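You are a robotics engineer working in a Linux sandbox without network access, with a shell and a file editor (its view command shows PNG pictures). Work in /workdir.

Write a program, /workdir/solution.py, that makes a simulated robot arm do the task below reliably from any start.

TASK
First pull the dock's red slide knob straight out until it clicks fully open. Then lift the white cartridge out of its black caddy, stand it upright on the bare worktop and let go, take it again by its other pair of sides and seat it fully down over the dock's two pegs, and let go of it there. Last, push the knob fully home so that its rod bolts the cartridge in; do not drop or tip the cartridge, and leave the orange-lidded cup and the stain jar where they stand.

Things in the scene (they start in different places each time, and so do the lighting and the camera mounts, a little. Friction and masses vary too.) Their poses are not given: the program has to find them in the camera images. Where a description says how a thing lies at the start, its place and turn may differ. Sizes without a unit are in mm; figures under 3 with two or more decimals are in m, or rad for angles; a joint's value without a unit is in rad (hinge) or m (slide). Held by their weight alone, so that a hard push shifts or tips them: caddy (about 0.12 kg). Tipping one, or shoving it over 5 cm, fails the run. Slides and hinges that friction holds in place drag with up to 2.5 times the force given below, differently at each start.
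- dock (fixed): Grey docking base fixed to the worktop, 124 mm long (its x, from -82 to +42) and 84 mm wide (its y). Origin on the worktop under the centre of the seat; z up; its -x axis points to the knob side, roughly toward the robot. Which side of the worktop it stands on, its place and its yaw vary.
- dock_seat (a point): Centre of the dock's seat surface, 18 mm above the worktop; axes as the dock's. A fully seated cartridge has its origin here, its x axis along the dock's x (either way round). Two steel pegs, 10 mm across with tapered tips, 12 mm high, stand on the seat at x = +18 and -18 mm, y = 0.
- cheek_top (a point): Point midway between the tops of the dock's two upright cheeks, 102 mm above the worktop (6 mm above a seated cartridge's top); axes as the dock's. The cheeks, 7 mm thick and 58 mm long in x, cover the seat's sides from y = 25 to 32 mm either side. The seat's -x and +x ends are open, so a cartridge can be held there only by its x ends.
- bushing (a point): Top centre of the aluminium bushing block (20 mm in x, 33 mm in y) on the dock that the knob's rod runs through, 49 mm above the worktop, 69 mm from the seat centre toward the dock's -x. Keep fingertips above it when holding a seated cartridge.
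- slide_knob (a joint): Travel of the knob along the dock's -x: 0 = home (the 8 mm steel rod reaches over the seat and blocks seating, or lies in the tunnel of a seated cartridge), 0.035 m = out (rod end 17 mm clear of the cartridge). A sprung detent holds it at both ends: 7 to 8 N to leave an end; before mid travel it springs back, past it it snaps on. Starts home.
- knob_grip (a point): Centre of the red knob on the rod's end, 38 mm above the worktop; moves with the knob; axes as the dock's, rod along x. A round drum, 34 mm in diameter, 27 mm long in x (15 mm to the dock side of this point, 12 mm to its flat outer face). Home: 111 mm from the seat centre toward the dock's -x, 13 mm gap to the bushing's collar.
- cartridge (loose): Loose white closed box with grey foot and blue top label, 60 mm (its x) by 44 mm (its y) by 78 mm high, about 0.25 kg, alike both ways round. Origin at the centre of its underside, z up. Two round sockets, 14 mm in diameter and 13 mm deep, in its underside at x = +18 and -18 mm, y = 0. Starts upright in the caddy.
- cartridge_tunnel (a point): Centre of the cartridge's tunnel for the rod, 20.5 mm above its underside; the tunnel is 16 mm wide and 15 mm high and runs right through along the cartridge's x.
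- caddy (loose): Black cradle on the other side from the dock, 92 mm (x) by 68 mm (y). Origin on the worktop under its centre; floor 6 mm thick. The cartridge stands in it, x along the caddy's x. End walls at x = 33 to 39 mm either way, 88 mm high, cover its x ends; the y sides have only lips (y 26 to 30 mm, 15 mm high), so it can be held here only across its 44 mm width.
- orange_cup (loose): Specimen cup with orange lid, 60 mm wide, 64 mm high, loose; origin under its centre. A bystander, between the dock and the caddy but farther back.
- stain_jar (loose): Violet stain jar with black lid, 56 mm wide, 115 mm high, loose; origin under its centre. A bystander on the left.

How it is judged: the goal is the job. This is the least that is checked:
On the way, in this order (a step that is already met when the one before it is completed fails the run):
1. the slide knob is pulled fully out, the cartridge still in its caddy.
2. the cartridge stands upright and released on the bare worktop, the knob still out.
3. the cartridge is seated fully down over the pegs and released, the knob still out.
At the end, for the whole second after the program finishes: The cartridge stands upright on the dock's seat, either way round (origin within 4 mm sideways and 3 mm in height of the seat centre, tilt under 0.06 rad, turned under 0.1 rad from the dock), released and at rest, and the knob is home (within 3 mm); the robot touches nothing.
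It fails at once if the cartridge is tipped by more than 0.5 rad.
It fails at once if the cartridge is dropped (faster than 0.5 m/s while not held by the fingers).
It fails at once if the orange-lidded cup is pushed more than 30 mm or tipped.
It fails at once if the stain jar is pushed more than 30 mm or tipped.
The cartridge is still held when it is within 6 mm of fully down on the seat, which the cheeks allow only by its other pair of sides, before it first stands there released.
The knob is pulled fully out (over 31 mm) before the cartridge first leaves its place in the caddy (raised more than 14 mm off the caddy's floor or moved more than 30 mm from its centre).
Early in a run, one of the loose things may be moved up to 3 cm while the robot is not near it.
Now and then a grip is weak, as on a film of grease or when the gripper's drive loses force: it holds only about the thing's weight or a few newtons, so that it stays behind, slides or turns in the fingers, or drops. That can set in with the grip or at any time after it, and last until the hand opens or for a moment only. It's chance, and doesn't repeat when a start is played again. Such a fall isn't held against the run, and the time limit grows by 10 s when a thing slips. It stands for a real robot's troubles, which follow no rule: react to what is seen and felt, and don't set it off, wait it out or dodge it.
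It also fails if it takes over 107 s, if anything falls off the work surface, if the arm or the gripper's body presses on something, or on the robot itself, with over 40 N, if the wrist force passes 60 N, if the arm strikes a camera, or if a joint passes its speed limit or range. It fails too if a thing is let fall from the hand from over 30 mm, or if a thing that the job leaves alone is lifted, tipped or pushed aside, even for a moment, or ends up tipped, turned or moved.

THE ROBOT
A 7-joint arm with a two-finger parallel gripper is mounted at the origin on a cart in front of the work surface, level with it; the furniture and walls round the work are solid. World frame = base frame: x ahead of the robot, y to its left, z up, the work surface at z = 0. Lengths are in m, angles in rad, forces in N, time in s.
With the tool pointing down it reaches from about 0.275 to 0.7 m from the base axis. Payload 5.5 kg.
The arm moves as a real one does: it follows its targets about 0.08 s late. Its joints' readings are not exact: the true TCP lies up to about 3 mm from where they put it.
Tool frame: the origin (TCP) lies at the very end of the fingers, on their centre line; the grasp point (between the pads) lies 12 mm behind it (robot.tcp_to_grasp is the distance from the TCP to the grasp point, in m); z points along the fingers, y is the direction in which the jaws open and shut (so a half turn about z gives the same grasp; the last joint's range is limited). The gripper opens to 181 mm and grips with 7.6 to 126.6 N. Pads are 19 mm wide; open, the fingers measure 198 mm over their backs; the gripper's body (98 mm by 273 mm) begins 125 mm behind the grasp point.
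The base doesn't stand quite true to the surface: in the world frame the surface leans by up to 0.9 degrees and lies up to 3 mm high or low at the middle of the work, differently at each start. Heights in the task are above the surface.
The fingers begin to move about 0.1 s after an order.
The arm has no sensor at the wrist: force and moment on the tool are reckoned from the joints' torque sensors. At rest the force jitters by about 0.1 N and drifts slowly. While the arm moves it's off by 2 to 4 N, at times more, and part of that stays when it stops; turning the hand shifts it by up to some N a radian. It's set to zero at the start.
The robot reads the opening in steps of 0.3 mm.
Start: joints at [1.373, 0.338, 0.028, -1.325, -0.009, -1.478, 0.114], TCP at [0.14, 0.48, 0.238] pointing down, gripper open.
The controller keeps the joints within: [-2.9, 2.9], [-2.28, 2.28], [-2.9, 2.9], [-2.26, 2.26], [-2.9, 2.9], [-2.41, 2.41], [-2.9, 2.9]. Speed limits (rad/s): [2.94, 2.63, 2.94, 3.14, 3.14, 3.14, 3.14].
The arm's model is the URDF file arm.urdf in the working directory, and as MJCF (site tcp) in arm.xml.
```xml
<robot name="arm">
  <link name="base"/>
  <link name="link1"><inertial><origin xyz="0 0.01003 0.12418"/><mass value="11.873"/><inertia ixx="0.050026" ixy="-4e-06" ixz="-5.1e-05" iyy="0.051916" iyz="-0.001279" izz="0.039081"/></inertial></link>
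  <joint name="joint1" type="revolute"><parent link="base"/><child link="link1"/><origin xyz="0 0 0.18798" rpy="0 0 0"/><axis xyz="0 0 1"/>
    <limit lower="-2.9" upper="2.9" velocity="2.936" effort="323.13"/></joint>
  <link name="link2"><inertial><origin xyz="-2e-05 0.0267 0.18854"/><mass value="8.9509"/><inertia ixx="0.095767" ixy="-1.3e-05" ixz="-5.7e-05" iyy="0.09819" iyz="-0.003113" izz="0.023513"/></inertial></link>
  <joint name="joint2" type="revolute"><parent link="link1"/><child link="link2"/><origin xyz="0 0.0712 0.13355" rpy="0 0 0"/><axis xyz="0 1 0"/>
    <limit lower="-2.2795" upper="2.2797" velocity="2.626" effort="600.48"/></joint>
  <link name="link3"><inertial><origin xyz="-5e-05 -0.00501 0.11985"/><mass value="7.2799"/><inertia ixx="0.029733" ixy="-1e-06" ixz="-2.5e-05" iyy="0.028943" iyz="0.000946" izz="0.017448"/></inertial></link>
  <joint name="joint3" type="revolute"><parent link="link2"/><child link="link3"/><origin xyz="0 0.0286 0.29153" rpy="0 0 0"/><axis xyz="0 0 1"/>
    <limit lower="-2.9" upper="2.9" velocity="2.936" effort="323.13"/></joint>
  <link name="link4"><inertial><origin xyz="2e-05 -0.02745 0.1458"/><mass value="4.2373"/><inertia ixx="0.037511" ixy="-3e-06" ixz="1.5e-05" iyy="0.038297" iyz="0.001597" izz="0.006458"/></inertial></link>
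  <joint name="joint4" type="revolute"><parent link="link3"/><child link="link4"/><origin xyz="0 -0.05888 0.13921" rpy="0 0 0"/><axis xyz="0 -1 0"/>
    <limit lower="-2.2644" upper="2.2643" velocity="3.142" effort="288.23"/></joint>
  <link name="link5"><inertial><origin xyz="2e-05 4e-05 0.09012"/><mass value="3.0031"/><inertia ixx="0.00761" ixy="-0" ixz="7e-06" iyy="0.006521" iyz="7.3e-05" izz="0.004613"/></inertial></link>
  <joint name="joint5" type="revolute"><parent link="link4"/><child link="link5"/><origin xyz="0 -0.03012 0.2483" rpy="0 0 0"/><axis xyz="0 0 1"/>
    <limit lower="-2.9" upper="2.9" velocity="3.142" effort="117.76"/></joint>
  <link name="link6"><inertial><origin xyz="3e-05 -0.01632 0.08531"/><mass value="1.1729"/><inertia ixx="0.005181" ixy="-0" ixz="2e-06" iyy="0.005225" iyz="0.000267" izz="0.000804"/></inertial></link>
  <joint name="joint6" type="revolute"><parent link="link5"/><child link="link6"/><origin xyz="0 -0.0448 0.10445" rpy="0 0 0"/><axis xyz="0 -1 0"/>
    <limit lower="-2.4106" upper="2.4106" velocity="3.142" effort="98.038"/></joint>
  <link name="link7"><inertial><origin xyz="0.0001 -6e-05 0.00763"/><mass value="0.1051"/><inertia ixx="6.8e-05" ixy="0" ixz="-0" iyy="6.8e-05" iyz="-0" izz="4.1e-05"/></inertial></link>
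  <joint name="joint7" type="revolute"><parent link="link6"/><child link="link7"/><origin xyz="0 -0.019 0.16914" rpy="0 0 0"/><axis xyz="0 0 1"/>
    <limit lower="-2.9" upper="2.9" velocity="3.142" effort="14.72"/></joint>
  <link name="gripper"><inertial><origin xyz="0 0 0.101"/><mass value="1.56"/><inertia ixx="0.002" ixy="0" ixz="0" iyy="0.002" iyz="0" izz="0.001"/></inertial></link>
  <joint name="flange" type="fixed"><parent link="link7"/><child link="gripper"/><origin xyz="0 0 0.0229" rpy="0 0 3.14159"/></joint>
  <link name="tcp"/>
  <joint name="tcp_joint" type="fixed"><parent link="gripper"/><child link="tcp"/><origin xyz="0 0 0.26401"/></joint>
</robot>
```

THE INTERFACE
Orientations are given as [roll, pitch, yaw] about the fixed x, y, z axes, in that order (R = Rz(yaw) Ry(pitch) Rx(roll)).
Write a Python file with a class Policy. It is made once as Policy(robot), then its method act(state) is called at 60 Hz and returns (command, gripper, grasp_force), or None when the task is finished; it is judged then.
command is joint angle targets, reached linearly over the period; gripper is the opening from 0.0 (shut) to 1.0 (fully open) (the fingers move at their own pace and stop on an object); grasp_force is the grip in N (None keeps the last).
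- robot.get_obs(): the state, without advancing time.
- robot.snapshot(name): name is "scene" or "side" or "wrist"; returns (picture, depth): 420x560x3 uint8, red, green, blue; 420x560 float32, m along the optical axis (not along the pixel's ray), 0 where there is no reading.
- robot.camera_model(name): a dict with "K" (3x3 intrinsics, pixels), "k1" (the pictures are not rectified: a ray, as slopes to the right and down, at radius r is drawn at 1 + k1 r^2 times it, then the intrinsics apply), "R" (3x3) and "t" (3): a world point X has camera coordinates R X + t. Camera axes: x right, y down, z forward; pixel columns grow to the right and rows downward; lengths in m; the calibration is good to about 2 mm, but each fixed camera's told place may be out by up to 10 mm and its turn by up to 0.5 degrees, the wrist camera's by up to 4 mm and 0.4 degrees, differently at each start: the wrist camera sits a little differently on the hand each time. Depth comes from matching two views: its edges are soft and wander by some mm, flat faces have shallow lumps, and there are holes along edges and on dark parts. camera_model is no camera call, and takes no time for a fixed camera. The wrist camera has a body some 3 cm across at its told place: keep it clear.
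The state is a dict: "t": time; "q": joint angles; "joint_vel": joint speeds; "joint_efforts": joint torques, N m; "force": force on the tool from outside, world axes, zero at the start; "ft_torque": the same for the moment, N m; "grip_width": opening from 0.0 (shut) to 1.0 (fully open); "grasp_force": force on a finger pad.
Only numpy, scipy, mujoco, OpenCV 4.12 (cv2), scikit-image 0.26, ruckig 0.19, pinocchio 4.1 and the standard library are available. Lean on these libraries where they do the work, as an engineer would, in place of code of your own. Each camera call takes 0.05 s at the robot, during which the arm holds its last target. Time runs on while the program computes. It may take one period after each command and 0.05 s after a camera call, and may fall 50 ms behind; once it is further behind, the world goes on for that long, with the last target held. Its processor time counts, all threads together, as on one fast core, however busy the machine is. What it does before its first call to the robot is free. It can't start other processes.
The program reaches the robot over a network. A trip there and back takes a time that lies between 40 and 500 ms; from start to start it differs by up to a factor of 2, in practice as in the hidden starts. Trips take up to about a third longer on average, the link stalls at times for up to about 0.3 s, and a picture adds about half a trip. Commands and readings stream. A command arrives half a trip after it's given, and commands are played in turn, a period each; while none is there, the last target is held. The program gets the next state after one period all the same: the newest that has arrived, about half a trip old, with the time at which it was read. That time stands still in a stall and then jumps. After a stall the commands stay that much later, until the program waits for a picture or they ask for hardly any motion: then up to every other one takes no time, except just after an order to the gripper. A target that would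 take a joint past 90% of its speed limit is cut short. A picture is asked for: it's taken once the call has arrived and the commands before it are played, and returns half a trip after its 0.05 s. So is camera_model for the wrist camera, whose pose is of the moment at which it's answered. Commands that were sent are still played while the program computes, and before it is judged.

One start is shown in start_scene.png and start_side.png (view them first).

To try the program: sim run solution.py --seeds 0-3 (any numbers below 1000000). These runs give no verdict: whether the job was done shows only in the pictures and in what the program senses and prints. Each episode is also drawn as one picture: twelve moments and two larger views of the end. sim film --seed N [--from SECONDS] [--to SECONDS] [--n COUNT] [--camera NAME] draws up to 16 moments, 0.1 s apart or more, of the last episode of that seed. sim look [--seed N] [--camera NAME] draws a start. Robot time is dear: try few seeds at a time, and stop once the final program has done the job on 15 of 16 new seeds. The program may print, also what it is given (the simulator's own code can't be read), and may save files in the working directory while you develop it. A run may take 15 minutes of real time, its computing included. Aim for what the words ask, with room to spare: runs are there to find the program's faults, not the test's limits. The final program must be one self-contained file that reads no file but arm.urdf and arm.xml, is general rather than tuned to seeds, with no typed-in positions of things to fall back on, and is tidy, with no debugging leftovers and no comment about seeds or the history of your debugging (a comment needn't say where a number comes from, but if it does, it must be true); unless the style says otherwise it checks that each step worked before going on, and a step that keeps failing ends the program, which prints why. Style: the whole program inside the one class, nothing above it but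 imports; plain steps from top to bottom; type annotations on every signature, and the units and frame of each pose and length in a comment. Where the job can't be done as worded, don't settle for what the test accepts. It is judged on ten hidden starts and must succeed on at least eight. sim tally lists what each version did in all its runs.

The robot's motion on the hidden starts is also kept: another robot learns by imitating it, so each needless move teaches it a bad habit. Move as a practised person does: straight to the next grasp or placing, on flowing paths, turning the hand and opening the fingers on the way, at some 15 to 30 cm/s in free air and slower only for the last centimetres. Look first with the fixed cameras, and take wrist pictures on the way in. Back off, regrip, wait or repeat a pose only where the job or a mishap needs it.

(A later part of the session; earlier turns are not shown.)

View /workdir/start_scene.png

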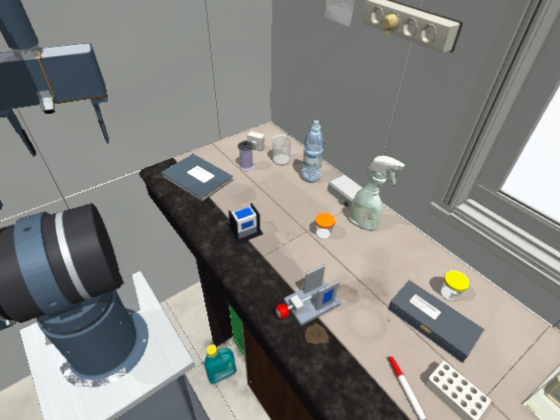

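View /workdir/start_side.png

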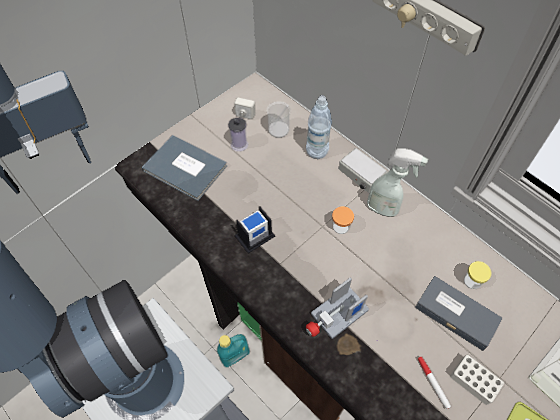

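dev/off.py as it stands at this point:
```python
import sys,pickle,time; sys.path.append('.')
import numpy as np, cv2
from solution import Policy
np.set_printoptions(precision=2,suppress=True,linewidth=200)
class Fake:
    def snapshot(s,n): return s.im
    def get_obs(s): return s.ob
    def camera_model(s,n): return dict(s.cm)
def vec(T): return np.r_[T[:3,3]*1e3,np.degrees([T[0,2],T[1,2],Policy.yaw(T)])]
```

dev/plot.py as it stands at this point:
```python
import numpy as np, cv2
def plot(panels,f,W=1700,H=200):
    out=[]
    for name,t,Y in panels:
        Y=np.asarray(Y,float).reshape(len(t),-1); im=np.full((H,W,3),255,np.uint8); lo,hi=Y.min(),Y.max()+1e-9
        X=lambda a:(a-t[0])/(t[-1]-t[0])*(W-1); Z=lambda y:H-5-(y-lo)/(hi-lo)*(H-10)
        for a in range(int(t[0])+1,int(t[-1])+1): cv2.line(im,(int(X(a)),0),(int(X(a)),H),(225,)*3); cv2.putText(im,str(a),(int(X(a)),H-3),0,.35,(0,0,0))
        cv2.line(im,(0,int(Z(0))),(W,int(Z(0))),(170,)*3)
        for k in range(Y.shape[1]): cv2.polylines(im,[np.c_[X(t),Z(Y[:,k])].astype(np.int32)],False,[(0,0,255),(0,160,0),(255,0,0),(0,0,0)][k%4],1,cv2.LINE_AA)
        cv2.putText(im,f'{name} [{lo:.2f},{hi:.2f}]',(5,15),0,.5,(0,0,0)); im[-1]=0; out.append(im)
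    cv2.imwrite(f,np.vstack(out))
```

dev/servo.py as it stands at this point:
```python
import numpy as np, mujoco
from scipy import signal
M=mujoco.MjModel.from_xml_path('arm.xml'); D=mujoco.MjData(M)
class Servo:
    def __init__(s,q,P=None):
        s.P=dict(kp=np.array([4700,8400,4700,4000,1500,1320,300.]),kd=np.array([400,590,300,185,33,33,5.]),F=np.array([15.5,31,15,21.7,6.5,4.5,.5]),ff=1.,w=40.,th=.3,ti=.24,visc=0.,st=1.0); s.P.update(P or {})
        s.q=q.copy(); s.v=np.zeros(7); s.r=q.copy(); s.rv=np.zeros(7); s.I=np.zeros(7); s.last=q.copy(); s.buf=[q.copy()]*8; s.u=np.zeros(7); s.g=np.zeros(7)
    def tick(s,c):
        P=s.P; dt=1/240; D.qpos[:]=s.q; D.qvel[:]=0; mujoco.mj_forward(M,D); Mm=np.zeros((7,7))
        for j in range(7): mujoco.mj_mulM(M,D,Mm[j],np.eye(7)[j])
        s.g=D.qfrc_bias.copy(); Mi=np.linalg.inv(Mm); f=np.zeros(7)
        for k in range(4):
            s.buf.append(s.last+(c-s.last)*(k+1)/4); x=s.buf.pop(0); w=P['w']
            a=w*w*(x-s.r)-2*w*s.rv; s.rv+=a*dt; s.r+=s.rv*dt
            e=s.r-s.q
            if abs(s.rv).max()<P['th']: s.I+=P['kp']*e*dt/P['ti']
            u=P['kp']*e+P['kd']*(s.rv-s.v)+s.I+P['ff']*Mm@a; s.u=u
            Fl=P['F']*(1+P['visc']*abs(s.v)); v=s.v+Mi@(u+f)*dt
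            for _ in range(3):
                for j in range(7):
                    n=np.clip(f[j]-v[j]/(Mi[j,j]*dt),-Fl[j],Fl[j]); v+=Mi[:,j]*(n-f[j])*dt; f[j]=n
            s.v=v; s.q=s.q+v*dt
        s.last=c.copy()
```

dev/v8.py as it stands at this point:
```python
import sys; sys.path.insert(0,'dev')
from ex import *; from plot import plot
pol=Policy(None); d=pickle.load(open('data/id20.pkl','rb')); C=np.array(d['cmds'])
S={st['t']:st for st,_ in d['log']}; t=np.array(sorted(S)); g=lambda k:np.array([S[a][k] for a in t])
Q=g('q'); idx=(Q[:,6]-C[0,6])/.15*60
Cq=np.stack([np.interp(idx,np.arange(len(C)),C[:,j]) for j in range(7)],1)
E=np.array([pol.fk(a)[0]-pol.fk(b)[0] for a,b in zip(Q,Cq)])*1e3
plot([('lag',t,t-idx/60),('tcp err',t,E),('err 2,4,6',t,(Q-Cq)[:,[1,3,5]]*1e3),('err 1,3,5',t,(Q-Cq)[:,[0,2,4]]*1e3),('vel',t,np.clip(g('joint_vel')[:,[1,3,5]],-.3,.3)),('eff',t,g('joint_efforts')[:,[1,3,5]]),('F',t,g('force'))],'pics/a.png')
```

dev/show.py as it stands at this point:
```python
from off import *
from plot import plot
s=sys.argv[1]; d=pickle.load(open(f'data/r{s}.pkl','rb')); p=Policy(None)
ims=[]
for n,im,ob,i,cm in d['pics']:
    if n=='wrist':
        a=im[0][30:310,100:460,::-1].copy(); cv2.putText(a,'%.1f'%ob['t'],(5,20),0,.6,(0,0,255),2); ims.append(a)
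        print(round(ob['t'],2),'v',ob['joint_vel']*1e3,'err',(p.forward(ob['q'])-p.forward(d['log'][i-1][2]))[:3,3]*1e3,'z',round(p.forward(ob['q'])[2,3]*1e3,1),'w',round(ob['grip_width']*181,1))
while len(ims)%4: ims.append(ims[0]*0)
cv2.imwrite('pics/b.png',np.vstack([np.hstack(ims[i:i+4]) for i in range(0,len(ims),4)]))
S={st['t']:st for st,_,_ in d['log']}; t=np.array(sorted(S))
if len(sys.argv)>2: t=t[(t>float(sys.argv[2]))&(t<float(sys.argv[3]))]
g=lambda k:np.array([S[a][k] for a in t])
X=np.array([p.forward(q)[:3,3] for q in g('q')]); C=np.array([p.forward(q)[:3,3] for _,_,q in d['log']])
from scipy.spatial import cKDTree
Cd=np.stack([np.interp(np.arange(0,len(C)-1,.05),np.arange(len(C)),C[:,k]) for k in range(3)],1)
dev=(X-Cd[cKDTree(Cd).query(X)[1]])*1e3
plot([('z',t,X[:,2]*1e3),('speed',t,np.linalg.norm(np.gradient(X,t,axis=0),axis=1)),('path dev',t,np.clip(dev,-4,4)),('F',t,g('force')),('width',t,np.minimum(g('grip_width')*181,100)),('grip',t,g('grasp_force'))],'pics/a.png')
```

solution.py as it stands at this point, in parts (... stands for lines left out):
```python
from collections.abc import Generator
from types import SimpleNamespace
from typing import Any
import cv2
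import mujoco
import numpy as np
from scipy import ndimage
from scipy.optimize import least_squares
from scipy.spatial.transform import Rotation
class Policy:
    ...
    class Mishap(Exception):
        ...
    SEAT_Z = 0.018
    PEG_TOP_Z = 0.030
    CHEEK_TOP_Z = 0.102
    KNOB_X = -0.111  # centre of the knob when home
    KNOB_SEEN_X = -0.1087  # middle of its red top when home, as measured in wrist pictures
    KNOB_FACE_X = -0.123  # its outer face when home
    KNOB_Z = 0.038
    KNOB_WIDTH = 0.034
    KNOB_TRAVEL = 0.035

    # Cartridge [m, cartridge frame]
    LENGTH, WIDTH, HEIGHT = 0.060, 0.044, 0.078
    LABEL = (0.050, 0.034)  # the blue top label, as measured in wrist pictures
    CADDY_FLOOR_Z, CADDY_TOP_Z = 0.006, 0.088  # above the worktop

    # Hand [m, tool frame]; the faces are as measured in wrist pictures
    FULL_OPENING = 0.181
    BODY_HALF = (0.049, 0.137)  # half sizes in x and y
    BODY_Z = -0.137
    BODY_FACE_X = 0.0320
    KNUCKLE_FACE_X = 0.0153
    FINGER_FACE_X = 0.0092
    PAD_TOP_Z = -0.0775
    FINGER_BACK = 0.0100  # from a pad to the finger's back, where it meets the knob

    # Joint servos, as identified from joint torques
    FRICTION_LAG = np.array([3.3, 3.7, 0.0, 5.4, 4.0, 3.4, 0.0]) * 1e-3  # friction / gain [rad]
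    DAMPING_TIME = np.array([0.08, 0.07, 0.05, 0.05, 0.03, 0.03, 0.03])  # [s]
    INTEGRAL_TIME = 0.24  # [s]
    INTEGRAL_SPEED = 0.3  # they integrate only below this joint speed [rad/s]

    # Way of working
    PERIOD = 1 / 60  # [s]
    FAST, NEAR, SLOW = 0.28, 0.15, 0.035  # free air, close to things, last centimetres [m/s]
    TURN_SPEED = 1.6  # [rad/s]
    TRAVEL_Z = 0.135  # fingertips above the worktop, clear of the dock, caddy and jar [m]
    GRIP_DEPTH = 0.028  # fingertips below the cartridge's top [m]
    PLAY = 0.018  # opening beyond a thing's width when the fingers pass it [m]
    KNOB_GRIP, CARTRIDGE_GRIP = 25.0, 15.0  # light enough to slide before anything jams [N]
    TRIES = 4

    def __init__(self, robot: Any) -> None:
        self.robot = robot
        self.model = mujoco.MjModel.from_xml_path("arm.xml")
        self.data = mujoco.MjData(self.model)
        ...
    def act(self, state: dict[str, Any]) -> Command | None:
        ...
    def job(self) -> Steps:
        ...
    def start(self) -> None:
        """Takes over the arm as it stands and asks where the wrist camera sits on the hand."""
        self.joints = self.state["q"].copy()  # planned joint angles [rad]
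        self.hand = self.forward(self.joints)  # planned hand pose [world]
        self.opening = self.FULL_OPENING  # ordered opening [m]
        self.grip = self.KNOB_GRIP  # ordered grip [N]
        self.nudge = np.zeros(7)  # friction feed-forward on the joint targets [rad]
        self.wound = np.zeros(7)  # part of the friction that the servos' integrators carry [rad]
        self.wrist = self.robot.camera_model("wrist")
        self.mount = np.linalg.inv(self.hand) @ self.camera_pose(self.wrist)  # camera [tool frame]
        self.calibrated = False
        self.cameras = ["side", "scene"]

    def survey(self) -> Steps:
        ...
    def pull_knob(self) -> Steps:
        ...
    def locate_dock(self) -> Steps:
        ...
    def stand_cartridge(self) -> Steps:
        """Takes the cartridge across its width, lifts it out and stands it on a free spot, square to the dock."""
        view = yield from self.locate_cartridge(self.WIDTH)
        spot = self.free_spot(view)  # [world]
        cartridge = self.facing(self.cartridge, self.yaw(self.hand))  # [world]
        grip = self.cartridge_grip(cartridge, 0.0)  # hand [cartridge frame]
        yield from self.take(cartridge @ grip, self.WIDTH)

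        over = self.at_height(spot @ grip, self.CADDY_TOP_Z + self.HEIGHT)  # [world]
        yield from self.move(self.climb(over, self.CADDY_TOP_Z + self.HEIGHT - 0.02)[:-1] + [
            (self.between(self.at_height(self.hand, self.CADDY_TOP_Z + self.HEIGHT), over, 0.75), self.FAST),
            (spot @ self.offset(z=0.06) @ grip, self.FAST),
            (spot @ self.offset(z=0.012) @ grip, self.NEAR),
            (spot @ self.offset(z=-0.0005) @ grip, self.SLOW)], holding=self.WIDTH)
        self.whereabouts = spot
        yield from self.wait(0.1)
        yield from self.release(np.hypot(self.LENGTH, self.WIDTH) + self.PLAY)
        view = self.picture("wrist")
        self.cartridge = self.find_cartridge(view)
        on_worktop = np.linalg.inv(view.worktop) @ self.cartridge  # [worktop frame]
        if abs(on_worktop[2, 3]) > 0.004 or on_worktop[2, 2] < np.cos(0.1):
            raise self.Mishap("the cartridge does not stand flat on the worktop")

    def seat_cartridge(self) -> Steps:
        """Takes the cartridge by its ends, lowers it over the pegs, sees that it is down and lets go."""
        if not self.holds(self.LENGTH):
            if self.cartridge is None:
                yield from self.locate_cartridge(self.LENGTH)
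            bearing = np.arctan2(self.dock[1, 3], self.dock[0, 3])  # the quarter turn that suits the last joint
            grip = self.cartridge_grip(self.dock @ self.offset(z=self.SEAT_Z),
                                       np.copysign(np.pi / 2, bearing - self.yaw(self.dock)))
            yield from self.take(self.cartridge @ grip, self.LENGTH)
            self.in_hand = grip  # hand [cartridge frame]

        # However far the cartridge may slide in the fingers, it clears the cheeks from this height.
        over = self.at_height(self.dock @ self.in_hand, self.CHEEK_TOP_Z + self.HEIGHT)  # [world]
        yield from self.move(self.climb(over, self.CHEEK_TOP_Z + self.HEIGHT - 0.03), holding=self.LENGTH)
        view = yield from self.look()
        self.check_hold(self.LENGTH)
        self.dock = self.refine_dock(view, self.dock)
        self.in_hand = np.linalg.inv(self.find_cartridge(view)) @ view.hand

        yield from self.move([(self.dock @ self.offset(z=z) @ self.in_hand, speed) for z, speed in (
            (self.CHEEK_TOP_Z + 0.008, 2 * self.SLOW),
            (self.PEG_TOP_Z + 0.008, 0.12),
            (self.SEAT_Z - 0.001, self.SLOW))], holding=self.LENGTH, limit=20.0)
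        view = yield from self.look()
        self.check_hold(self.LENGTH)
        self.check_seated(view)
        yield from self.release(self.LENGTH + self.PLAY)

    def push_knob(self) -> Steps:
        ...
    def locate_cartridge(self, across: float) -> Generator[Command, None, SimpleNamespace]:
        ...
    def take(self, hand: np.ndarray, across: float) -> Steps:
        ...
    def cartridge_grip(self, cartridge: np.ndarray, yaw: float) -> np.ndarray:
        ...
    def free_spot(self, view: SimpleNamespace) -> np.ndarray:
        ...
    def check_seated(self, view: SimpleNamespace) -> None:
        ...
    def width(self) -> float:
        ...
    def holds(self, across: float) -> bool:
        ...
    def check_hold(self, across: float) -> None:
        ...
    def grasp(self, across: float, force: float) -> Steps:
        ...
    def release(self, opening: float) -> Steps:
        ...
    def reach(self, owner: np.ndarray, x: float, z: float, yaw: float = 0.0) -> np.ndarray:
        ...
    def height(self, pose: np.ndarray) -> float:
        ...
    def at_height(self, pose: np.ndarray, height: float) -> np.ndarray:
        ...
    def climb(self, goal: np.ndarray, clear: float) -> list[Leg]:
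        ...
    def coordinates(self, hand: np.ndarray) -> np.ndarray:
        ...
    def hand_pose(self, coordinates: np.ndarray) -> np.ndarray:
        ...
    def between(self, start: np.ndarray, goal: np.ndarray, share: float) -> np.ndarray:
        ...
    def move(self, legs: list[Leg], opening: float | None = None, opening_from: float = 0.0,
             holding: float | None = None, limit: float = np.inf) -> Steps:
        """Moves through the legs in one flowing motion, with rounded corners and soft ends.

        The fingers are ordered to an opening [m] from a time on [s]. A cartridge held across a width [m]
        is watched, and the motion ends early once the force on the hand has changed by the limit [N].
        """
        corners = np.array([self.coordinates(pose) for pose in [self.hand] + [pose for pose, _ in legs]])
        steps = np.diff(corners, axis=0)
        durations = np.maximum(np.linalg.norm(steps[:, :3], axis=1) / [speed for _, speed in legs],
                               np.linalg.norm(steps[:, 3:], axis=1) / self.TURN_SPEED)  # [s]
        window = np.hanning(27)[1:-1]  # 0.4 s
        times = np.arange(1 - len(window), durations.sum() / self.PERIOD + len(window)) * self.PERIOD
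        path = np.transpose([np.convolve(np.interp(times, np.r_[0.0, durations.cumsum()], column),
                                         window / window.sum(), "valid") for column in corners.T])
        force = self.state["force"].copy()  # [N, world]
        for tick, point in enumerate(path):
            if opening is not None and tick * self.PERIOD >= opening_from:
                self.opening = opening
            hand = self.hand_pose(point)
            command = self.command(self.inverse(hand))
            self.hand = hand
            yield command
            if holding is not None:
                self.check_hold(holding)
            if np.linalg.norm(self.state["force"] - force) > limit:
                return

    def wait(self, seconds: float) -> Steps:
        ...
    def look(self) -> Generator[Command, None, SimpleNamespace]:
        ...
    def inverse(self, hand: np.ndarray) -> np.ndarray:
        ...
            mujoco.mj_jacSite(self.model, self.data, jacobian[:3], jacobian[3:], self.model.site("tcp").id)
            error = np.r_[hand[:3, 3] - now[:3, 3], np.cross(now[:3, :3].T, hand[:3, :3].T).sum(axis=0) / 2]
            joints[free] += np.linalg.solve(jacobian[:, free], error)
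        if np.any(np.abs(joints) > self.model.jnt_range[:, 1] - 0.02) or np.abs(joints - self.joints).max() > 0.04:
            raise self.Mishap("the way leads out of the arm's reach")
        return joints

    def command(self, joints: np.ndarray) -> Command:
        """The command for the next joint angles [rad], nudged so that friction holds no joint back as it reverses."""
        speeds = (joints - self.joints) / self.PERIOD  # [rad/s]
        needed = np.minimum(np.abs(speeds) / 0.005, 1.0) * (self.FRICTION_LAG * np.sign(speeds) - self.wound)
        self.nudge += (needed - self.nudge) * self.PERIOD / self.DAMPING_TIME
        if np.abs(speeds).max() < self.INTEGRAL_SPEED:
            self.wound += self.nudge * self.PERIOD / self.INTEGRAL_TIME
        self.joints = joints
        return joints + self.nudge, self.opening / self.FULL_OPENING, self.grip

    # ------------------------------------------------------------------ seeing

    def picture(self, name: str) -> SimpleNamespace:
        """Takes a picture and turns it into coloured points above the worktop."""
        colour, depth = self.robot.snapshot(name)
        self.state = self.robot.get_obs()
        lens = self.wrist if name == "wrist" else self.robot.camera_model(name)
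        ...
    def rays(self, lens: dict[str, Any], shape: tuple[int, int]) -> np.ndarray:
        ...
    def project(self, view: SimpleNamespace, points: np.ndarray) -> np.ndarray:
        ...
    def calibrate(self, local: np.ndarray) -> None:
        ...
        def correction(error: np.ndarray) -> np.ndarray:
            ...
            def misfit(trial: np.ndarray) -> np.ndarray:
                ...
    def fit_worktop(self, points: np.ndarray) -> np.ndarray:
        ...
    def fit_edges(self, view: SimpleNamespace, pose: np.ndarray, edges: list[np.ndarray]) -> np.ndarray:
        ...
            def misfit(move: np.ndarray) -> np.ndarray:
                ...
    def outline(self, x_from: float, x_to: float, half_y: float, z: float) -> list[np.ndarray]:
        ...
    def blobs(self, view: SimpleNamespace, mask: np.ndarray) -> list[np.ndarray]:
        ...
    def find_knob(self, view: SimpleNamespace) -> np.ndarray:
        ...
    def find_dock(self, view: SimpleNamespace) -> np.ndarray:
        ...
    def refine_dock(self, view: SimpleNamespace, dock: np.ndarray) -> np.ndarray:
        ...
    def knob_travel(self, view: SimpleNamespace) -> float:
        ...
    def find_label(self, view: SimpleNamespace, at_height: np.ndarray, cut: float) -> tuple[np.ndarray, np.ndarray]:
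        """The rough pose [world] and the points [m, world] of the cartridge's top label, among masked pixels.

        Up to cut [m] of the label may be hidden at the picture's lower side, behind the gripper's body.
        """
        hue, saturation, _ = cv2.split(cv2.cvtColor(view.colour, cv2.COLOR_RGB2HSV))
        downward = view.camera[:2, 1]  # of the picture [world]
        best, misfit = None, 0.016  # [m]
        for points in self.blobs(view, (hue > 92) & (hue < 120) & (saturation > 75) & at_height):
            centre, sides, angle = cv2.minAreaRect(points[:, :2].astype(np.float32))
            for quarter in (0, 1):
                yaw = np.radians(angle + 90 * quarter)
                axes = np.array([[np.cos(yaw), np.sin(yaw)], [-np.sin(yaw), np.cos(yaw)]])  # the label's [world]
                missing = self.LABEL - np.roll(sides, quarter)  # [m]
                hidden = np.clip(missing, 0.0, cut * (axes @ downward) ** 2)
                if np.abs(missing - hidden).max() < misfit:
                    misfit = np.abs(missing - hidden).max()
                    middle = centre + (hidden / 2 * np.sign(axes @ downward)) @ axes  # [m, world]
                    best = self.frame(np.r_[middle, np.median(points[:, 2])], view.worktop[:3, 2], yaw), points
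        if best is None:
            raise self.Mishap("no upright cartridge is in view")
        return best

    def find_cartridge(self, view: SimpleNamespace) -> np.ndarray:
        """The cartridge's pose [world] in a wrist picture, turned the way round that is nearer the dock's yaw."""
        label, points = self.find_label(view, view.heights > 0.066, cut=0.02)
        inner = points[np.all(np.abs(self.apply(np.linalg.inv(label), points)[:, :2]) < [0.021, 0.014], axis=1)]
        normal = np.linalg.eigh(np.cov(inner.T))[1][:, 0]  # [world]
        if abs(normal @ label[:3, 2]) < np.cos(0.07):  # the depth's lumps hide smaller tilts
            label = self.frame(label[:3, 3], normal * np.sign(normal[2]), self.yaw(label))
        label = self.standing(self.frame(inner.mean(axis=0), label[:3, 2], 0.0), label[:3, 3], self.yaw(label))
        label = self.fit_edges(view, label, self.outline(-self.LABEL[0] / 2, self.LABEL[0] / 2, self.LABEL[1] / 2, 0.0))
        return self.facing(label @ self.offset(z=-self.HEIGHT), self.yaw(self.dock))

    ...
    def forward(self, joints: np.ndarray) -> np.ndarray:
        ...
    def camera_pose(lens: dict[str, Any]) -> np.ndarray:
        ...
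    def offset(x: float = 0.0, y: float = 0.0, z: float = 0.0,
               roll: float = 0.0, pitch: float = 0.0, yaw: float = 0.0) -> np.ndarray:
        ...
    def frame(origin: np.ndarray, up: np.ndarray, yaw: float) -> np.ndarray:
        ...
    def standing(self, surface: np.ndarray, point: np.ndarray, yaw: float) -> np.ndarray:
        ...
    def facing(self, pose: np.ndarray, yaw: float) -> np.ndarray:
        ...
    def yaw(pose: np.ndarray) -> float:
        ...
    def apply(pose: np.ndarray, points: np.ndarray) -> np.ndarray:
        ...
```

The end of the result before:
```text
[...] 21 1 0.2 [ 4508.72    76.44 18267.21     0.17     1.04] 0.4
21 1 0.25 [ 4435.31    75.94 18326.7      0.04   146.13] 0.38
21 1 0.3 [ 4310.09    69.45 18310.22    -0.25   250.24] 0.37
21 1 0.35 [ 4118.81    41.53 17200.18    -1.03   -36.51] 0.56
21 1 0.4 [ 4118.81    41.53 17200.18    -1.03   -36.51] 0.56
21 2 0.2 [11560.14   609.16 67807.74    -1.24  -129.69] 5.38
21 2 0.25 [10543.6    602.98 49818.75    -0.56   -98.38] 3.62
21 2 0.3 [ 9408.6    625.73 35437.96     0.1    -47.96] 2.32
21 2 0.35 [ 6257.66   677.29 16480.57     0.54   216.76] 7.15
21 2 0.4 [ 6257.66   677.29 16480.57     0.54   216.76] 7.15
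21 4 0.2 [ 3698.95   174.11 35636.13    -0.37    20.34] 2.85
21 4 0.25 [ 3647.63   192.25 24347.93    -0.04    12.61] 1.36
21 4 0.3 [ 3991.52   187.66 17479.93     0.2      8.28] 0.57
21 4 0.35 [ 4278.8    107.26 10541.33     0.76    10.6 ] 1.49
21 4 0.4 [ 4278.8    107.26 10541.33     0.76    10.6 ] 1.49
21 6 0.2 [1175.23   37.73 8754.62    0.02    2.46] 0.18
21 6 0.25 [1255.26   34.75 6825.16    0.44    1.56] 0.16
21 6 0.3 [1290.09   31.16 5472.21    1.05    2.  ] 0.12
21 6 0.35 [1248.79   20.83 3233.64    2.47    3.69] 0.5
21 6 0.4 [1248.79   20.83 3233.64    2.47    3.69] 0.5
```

```bash
cd /workdir; python - <<'E'
s=open('dev/servo.py').read()
s=s.replace("P['ff']*Mm@a","(Mm-np.diag(M.dof_armature))@a").replace("Fl=P['F']*(1+P['visc']*abs(s.v))","Fl=P['F']+np.array([20,30,10,10,2,1.5,.1])*abs(s.v)").replace("w=40.","w=55.").replace("*8;","*10;").replace("dt=1/240","dt=1/480").replace("range(4):","range(8):").replace("(k+1)/4","(k+1)/8").replace("*10;","*20;").replace("kp=np.array([4700","kp=np.array([4400").replace("kd=np.array([400","kd=np.array([370")
open('dev/servo.py','w').write(s)
E
cat > dev/v15.py <<'E'
from off import *; from plot import plot; from servo import *
from scipy.spatial import cKDTree
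p=Policy(None); d=pickle.load(open('data/r9.pkl','rb')); n=800
J=np.array([j for _,_,j in d['log']])[:n]; shots={i for _,_,_,i,_ in d['pics']}
C=np.array([p.forward(q)[:3,3] for q in J]); Cd=np.stack([np.interp(np.arange(0,len(C)-1,.05),np.arange(len(C)),C[:,k]) for k in range(3)],1); T=cKDTree(Cd)
KP=np.array([4400,8400,4700,4000,1500,1320,300.])
def run(mode,P=None):
    sv=Servo(J[0],P); X=[]; nud=np.zeros(7); w=np.zeros(7); v0=np.zeros(7); hist=[]; still=0; dt=1/60
    for i in range(1,n):
        if i in shots and i>1:
            for _ in range(24): sv.tick(c); X.append(p.forward(sv.q)[:3,3]); hist.append((sv.u/KP,sv.q))
        v=(J[i]-J[i-1])*60; a=(v-v0)*60; v0=v
        if mode==0: c=J[i]
        else:
            act=np.minimum(abs(v)/.005,1)
            need=act*(p.FRICTION_LAG*np.sign(v)-w)
            if mode>=2: need=need+a*np.array([2.7,4,0,1.7,.5,.5,0])*1e-3+v*np.array([4,3,0,2.5,1,1,0])*1e-3
            if mode>=3 and abs(v).max()<1e-9 and len(hist)>20: pass
            nud+=(need-nud)*dt/p.DAMPING_TIME
            if abs(v).max()<.3: w+=nud*dt/.24
            c=J[i]+nud
        sv.tick(c); X.append(p.forward(sv.q)[:3,3]); hist.append((sv.u/KP,sv.q))
    X=np.array(X); dev=(X-Cd[T.query(X)[1]])*1e3; return X,np.clip(dev,-5,5)
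pan=[]
for m in (0,1,2):
    X,dev=run(m); t=np.arange(len(X))/60+.5; pan.append((f'mode{m}',t,dev))
X,dev=run(2,dict(F=np.array([15.5,31,15,21.7,6.5,4.5,.5])*.8)); pan.append(('mode2 low',t,dev))
plot([('z',t,X[:,2])]+pan,'pics/a.png',H=260)
E
time OMP_NUM_THREADS=1 python dev/v15.py
```

View /workdir/pics/a.png

```text

real	0m4.582s
user	0m4.459s
sys	0m0.080s
```

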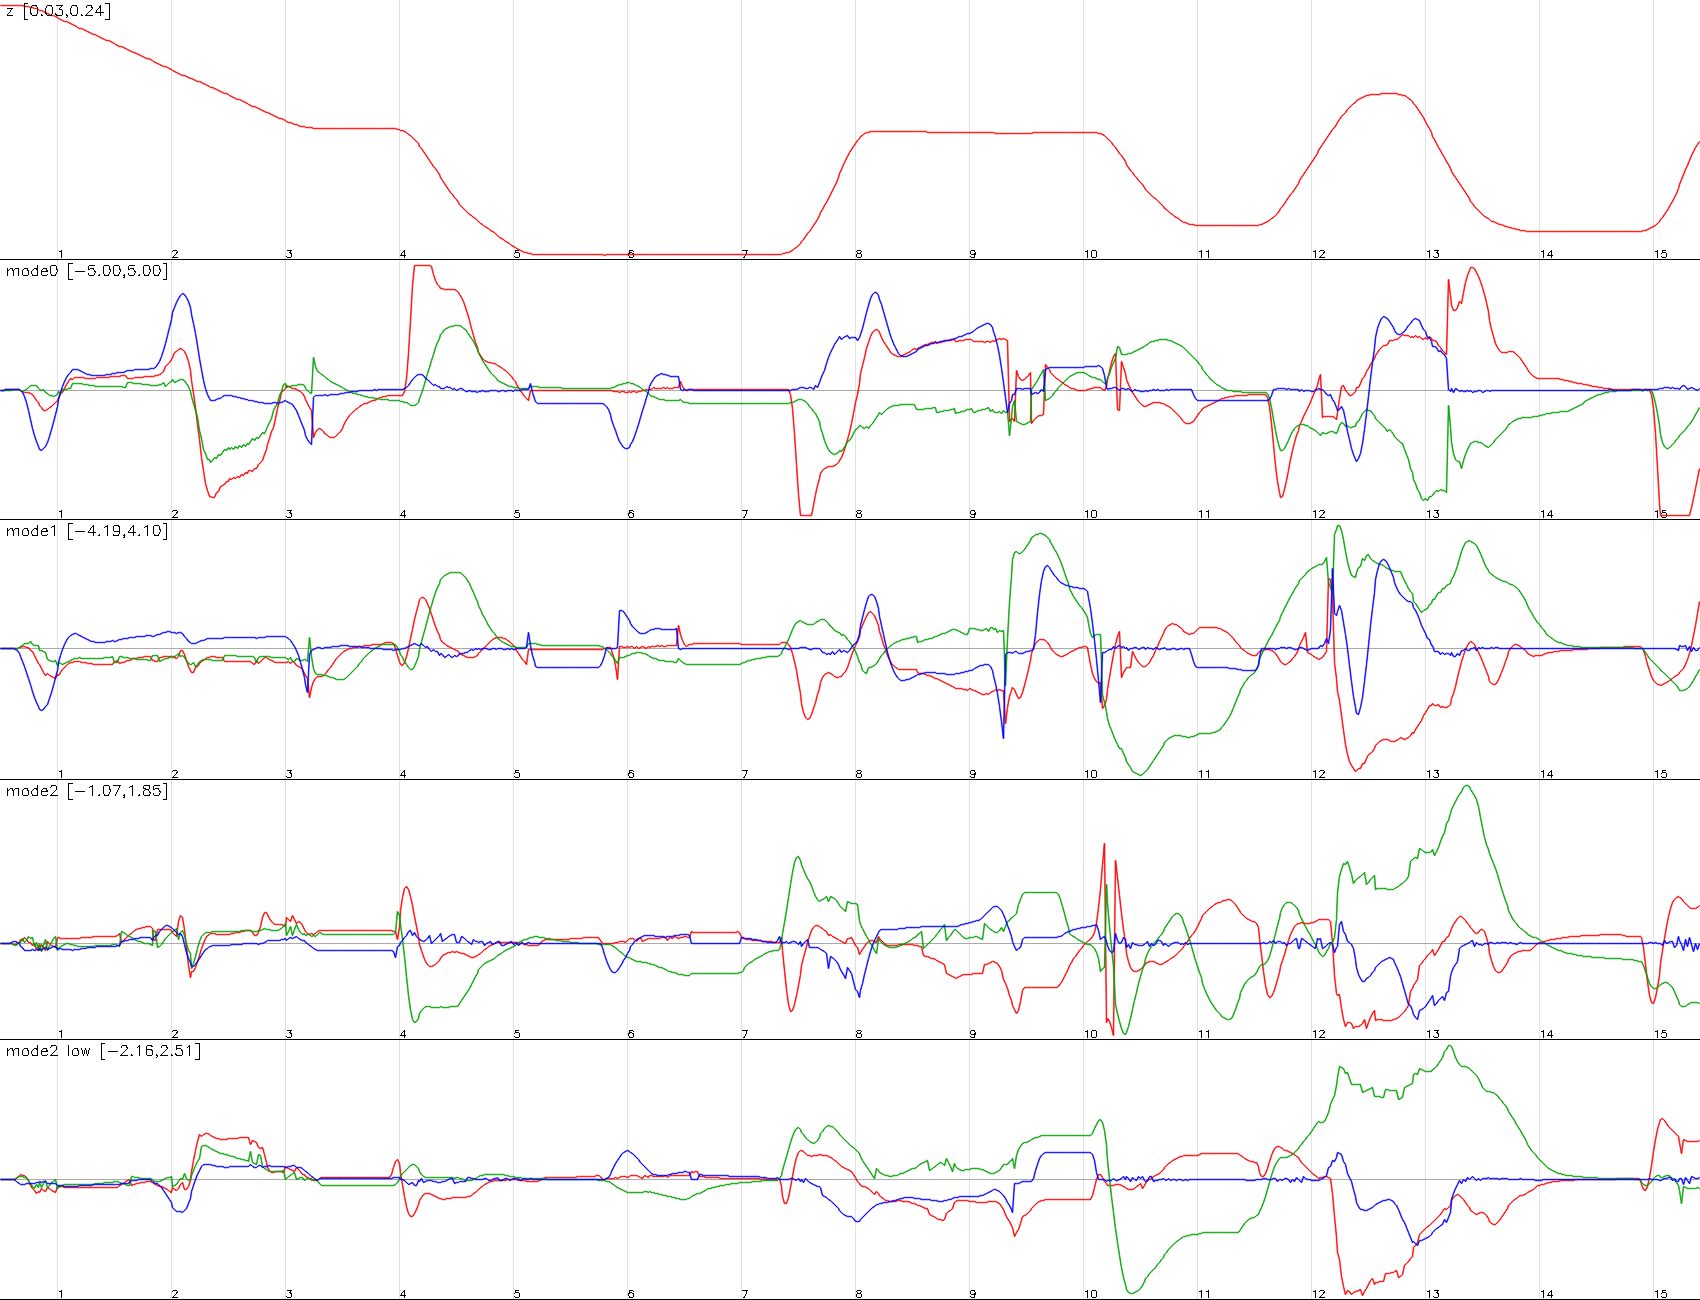

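```bash
cd /workdir; python - <<'E'
s=open('dev/v15.py').read()
s=s.replace("            if mode>=3 and abs(v).max()<1e-9 and len(hist)>20: pass\n","")
s=s.replace("        v=(J[i]-J[i-1])*60;","        if mode>=3 and i>20 and abs(J[i]-J[i-1]).max()>1e-9 and abs(J[i-1]-J[i-2]).max()<1e-9: w=np.clip(hist[-14][0],-p.FRICTION_LAG,p.FRICTION_LAG)\n        v=(J[i]-J[i-1])*60;")
s=s[:s.index("pan=[]")]+"""pan=[]
for f in (1,.8,1.2):
  for m in (2,3):
    X,dev=run(m,dict(F=np.array([15.5,31,15,21.7,6.5,4.5,.5])*f)); t=np.arange(len(X))/60+.5; pan.append((f'mode{m} {f}',t,dev)); print(m,f,np.sqrt((dev**2).sum(1).mean()))
plot([('z',t,X[:,2])]+pan,'pics/a.png',H=200)
"""
open('dev/v15.py','w').write(s)
E
OMP_NUM_THREADS=1 python dev/v15.py
cat > dev/v16.py <<'E'
from off import *
for s in (9,10):
    d=pickle.load(open(f'data/r{s}.pkl','rb')); img,dep=d['pics'][4][1]; h=cv2.cvtColor(img,cv2.COLOR_RGB2HSV)
    for v in range(205,310,8): print(s,v,img[v,295],h[v,295],dep[v,295].round(3),'|',img[v,240],h[v,240])
E
python dev/v16.py
```

```text
2 1 0.593463036570564
3 1 0.3865201437503701
2 0.8 1.0066697652156087
3 0.8 0.41682666529217804
2 1.2 0.7773864368784784
3 1.2 0.7011945765402356
9 205 [165 164 166] [135   3 166] 0.225 | [212 197 186] [ 13  31 212]
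9 213 [248 248 251] [120   3 251] 0.22 | [210 198 185] [ 16  30 210]
9 221 [ 83 136 238] [110 166 238] 0.222 | [211 198 185] [ 15  31 211]
9 229 [ 75 131 237] [110 174 237] 0.221 | [206 192 180] [ 14  32 206]
9 237 [ 73 130 237] [110 176 237] 0.223 | [117 109 105] [ 10  26 117]
9 245 [ 70 127 236] [110 179 236] 0.224 | [108 100  98] [  6  24 108]
9 253 [ 65 124 234] [110 184 234] 0.224 | [97 91 89] [ 8 21 97]
9 261 [ 63 122 233] [110 186 233] 0.225 | [41 41 47] [120  33  47]
9 269 [ 40  74 150] [111 187 150] 0.227 | [35 34 40] [125  38  40]
9 277 [ 39  71 148] [111 188 148] 0.228 | [31 31 35] [120  29  35]
9 285 [ 37  69 144] [111 189 144] 0.222 | [29 29 34] [120  38  34]
9 293 [45 54 68] [108  86  68] 0.088 | [42 51 62] [107  82  62]
9 301 [42 53 66] [106  93  66] 0.083 | [44 53 65] [107  82  65]
9 309 [41 52 64] [106  92  64] 0.08 | [43 52 62] [106  78  62]
10 205 [95 94 94] [ 0  3 95] 0.232 | [130 119 107] [ 16  45 130]
10 213 [215 204 200] [  8  18 215] 0.225 | [130 118 107] [ 14  45 130]
10 221 [ 35  80 164] [110 201 164] 0.226 | [126 116 103] [ 17  47 126]
10 229 [ 34  77 164] [110 202 164] 0.228 | [130 119 105] [ 17  49 130]
10 237 [ 33  78 165] [110 204 165] 0.226 | [130 118 106] [ 15  47 130]
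10 245 [ 32  77 164] [110 205 164] 0.228 | [131 118 106] [ 14  49 131]
10 253 [ 32  77 163] [110 205 163] 0.228 | [133 122 109] [ 16  46 133]
10 261 [ 31  74 161] [110 206 161] 0.228 | [133 124 109] [ 19  46 133]
10 269 [ 32  75 161] [110 204 161] 0.23 | [131 119 108] [ 14  45 131]
10 277 [ 31  75 161] [110 206 161] 0.232 | [128 117 104] [ 16  48 128]
10 285 [ 29  76 161] [109 209 161] 0.232 | [128 116 104] [ 15  48 128]
10 293 [48 55 64] [107  64  64] 0.092 | [49 58 65] [103  63  65]
10 301 [46 55 63] [104  69  63] 0.088 | [46 55 63] [104  69  63]
10 309 [49 58 65] [103  63  65] 0.085 | [48 56 64] [105  64  64]
```

```bash
cd /workdir; cat > dev/rep.py <<'E'
class Ed:
    def __init__(s): s.s=open('solution.py').read()
    def __call__(s,a,b):
        assert s.s.count(a)==1,(s.s.count(a),a)
        s.s=s.s.replace(a,b)
    def between(s,a,b,new):
        i=s.s.index(a); j=s.s.index(b,i); s.s=s.s[:i]+new+s.s[j:]
    def save(s): open('solution.py','w').write(s.s)
E
cat > dev/ed2.py <<'E'
from rep import Ed
r=Ed()
r.between("    FRICTION_LAG","    INTEGRAL_TIME",'''    STIFFNESS = np.array([4400.0, 8400.0, np.inf, 4000.0, 1500.0, 1320.0, np.inf])  # [N m/rad]; inf: left alone
    DRY_FRICTION = np.array([15.5, 31.0, 0.0, 21.7, 6.5, 4.5, 0.0])  # [N m]
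    VISCOUS_FRICTION = np.array([18.0, 25.0, 0.0, 10.0, 1.5, 1.3, 0.0])  # [N m s/rad]
    DAMPING_TIME = np.array([0.08, 0.07, 0.05, 0.05, 0.03, 0.03, 0.03])  # [s]
''')
r.between("        self.nudge = np.zeros","        self.wrist =",'''        self.speeds = np.zeros(7)  # planned joint speeds [rad/s]
        self.boost = np.zeros(7)  # torque fed forward through the joint targets [N m]
        self.carried = np.zeros(7)  # torque that the servos' integrators carry [N m]
''')
r.between("    def command(","    # ------------------------------------------------------------------ seeing",'''    def read_integrators(self) -> None:
        """Reads from the joint torques how much friction the servos lean against while the arm stands still."""
        if np.abs(self.state["joint_vel"]).max() < 0.03:
            self.data.qpos[:] = self.state["q"]
            mujoco.mj_forward(self.model, self.data)
            self.carried = np.clip(self.state["joint_efforts"] - self.data.qfrc_bias,
                                   -self.DRY_FRICTION, self.DRY_FRICTION)

    def command(self, joints: np.ndarray) -> Command:
        """The command for the next joint angles [rad].

        Friction and motor inertia are fed forward; without that the hand strays some 5 mm when a joint reverses.
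        """
        speeds = (joints - self.joints) / self.PERIOD  # [rad/s]
        accelerations = np.clip((speeds - self.speeds) / self.PERIOD, -4.0, 4.0)  # [rad/s^2]
        moving = np.minimum(np.abs(speeds) / 0.005, 1.0)
        needed = (moving * (self.DRY_FRICTION * np.sign(speeds) - self.carried)
                  + self.VISCOUS_FRICTION * speeds + self.model.dof_armature * accelerations)  # [N m]
        self.boost += (needed - self.boost) * self.PERIOD / self.DAMPING_TIME
        if np.abs(speeds).max() < self.INTEGRAL_SPEED:
            self.carried += self.boost * self.PERIOD / self.INTEGRAL_TIME
        self.joints, self.speeds = joints, speeds
        return joints + self.boost / self.STIFFNESS, self.opening / self.FULL_OPENING, self.grip

''')
r('''        force = self.state["force"].copy()''','''        self.read_integrators()
        force = self.state["force"].copy()''')
r('''        downward = view''','''        tint = view.colour[..., 2].astype(int) - view.colour[..., 0]
        blue = (hue > 92) & (hue < 120) & (saturation > 75) & (tint > 35) & (view.depth > 0.17)
        downward = view''')
r("self.blobs(view, (hue > 92) & (hue < 120) & (saturation > 75) & at_height)","self.blobs(view, blue & at_height)")
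r("label @ self.offset(z=-self.HEIGHT)","label @ self.offset(z=-self.LABEL_Z)")
r("    LABEL = (0.050, 0.034)  # the blue top label,","    LABEL, LABEL_Z = (0.050, 0.034), 0.0787  # the blue top label's size and height,")
r("25.0, 15.0","25.0, 12.0")
r("z=-0.0005) @ grip","z=-0.0002) @ grip")
r("self.SEAT_Z - 0.001,","self.SEAT_Z - 0.0005,")
r.save()
E
python dev/ed2.py
cat > dev/t2.py <<'E'
from off import *
from scipy.spatial.transform import Rotation as R
for s in sys.argv[1:]:
    d=pickle.load(open(f'data/r{s}.pkl','rb')); r=Fake(); p=Policy(r); p.state=d['log'][0][0]; r.cm=d['wrist']; p.start(); m0=p.mount; p.dock=None
    print('seed',s)
    for n,r.im,r.ob,i,cm in d['pics']:
        if n!='wrist': continue
        v=p.picture('wrist'); print('%5.1f'%r.ob['t'],'plane',vec(v.worktop)[3:5],end=' ')
        if p.dock is None:
            p.dock=p.refine_dock(v,p.find_dock(v)); fix=p.mount@np.linalg.inv(m0); print('fix',fix[:3,3]*1e3,np.degrees(R.from_matrix(fix[:3,:3]).as_rotvec()),vec(p.dock),end=' '); inv=np.linalg.inv(p.dock)
        else:
          try: print('dock',vec(inv@p.refine_dock(v,p.dock)),end=' ')
          except Policy.Mishap: pass
        try: print('knob %.1f'%(p.knob_travel(v)*1e3),end=' ')
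        except Policy.Mishap: pass
        try: c=p.find_cartridge(v); print('cart',vec(inv@c),'h %.1f'%((np.linalg.inv(v.worktop)@c)[2,3]*1e3),'tool',vec(np.linalg.inv(v.hand*[1,-1,-1,1])@c)[[0,1,2,5]],end=' ')
        except Policy.Mishap: pass
        print()
E
OMP_NUM_THREADS=1 python dev/t2.py 9 10
```

```text
seed 9
  3.7 plane [0.8  0.05] fix [-0.72 -1.64  1.65] [-0.03 -0.24  0.14] [621.67 -55.4   -3.43   0.8    0.05  10.71] knob 0.1 
  7.1 plane [0.8  0.02] dock [-0.18 -0.76 -0.08 -0.01 -0.02  0.17] knob 34.6 
  9.7 plane [0.69 0.04] cart [ 74.51 324.23   7.13  -0.11   0.01   7.24] h 5.9 tool [   1.93   -4.04 -129.44    1.41] 
 14.5 plane [0.88 0.15] dock [-0.44 -0.89 -1.01  0.1   0.09  0.28] cart [-105.33  186.5    -0.93    0.1     0.09    0.16] h 0.2 tool [ -1.58   2.7  -51.97   0.04] 
 15.7 plane [0.95 0.14] dock [-0.79  3.85 -1.72  0.17  0.06  0.37] knob 35.1 cart [-106.17  186.74   -1.74    0.17    0.06    0.68] h -0.1 tool [  -4.17    3.92 -139.63    0.75] 
 20.2 plane [0.86 0.08] cart [ 30.44 187.96  -0.81   0.06   0.02  -0.52] h 0.2 tool [  1.41   0.07 -48.77  -0.48] 
 21.5 plane [0.85 0.08] dock [ 0.63  3.81 -0.83  0.05  0.02  0.68] cart [ 30.31 188.16  -0.98   0.05   0.02  -0.18] h -0.1 tool [   0.2    -0.39 -134.52   -0.25] 
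 26.3 plane [0.85 0.14] dock [-0.93  2.68 -0.54  0.07  0.08  0.29] knob 35.9 cart [-163.82  132.71   -0.52    0.07    0.08    0.16] h 0.0 tool [  0.68  -0.46 -49.64   0.16] 
 27.5 plane [0.95 0.13] dock [-1.12  2.26 -1.79  0.17  0.05  1.52] knob 36.2 cart [-164.54  134.3    -1.5     0.17    0.05   -0.18] h -0.1 tool [  -2.21    1.09 -137.47   -0.08] 
 32.1 plane [0.84 0.09] cart [-12.58 175.38  -0.74   0.05   0.04  -0.17] h 0.2 tool [  1.37  -0.6  -48.74  -0.16] 
seed 10
  3.3 plane [ 0.8  -0.72] fix [ 1.98  2.65 -1.89] [-0.09  0.03  0.17] [629.62 128.06  -2.4    0.8   -0.72 -14.2 ] knob 0.3 
  6.9 plane [ 0.79 -0.68] dock [ 0.83 -2.09  0.18 -0.02  0.04 -0.03] knob 33.7 
  9.8 plane [ 0.62 -0.77] cart [  69.54 -390.98   10.44   -0.17   -0.09   30.03] h 6.2 tool [   0.38    0.23 -125.28    0.21] 
 14.8 plane [ 0.77 -0.81] dock [ 0.2  -1.48  1.53 -0.   -0.09  0.19] cart [ -40.33 -149.16    1.69   -0.     -0.09    0.26] h 0.4 tool [ -0.99  -1.71 -52.45   0.26] 
 16.1 plane [ 0.75 -0.79] dock [ 0.31 -2.75  1.43 -0.03 -0.08  0.34] cart [ -40.52 -147.97    1.35   -0.03   -0.08    0.03] h 0.1 tool [  -2.47   -1.5  -139.81    0.33] 
 20.8 plane [ 0.67 -0.8 ] cart [  58.61 -245.62    2.45   -0.11   -0.11    0.  ] h 0.6 tool [  0.26   0.6  -49.07  -0.02] 
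 22.0 plane [ 0.68 -0.81] cart [  58.55 -245.07    2.16   -0.1    -0.11   -0.07] h 0.2 tool [  -1.44    0.26 -136.69   -0.17] 
 27.0 plane [ 0.74 -0.73] dock [ 0.37 -1.1   1.36 -0.06 -0.02  0.76] knob 33.2 cart [-131.17 -149.9     1.56   -0.06   -0.02    0.11] h 0.4 tool [  0.78  -0.27 -49.82   0.07] 
 28.4 plane [ 0.87 -0.75] dock [-0.94 -1.71  0.06  0.08 -0.01  0.3 ] knob 36.0 cart [-132.52 -148.72    0.25    0.08   -0.01    0.2 ] h 0.0 tool [  -2.55    2.54 -137.54    0.3 ] 
 33.3 plane [ 0.72 -0.8 ] cart [  -2.92 -241.63    2.39   -0.06   -0.09   -0.25] h 0.5 tool [  1.67  -0.03 -47.87  -0.31]
```

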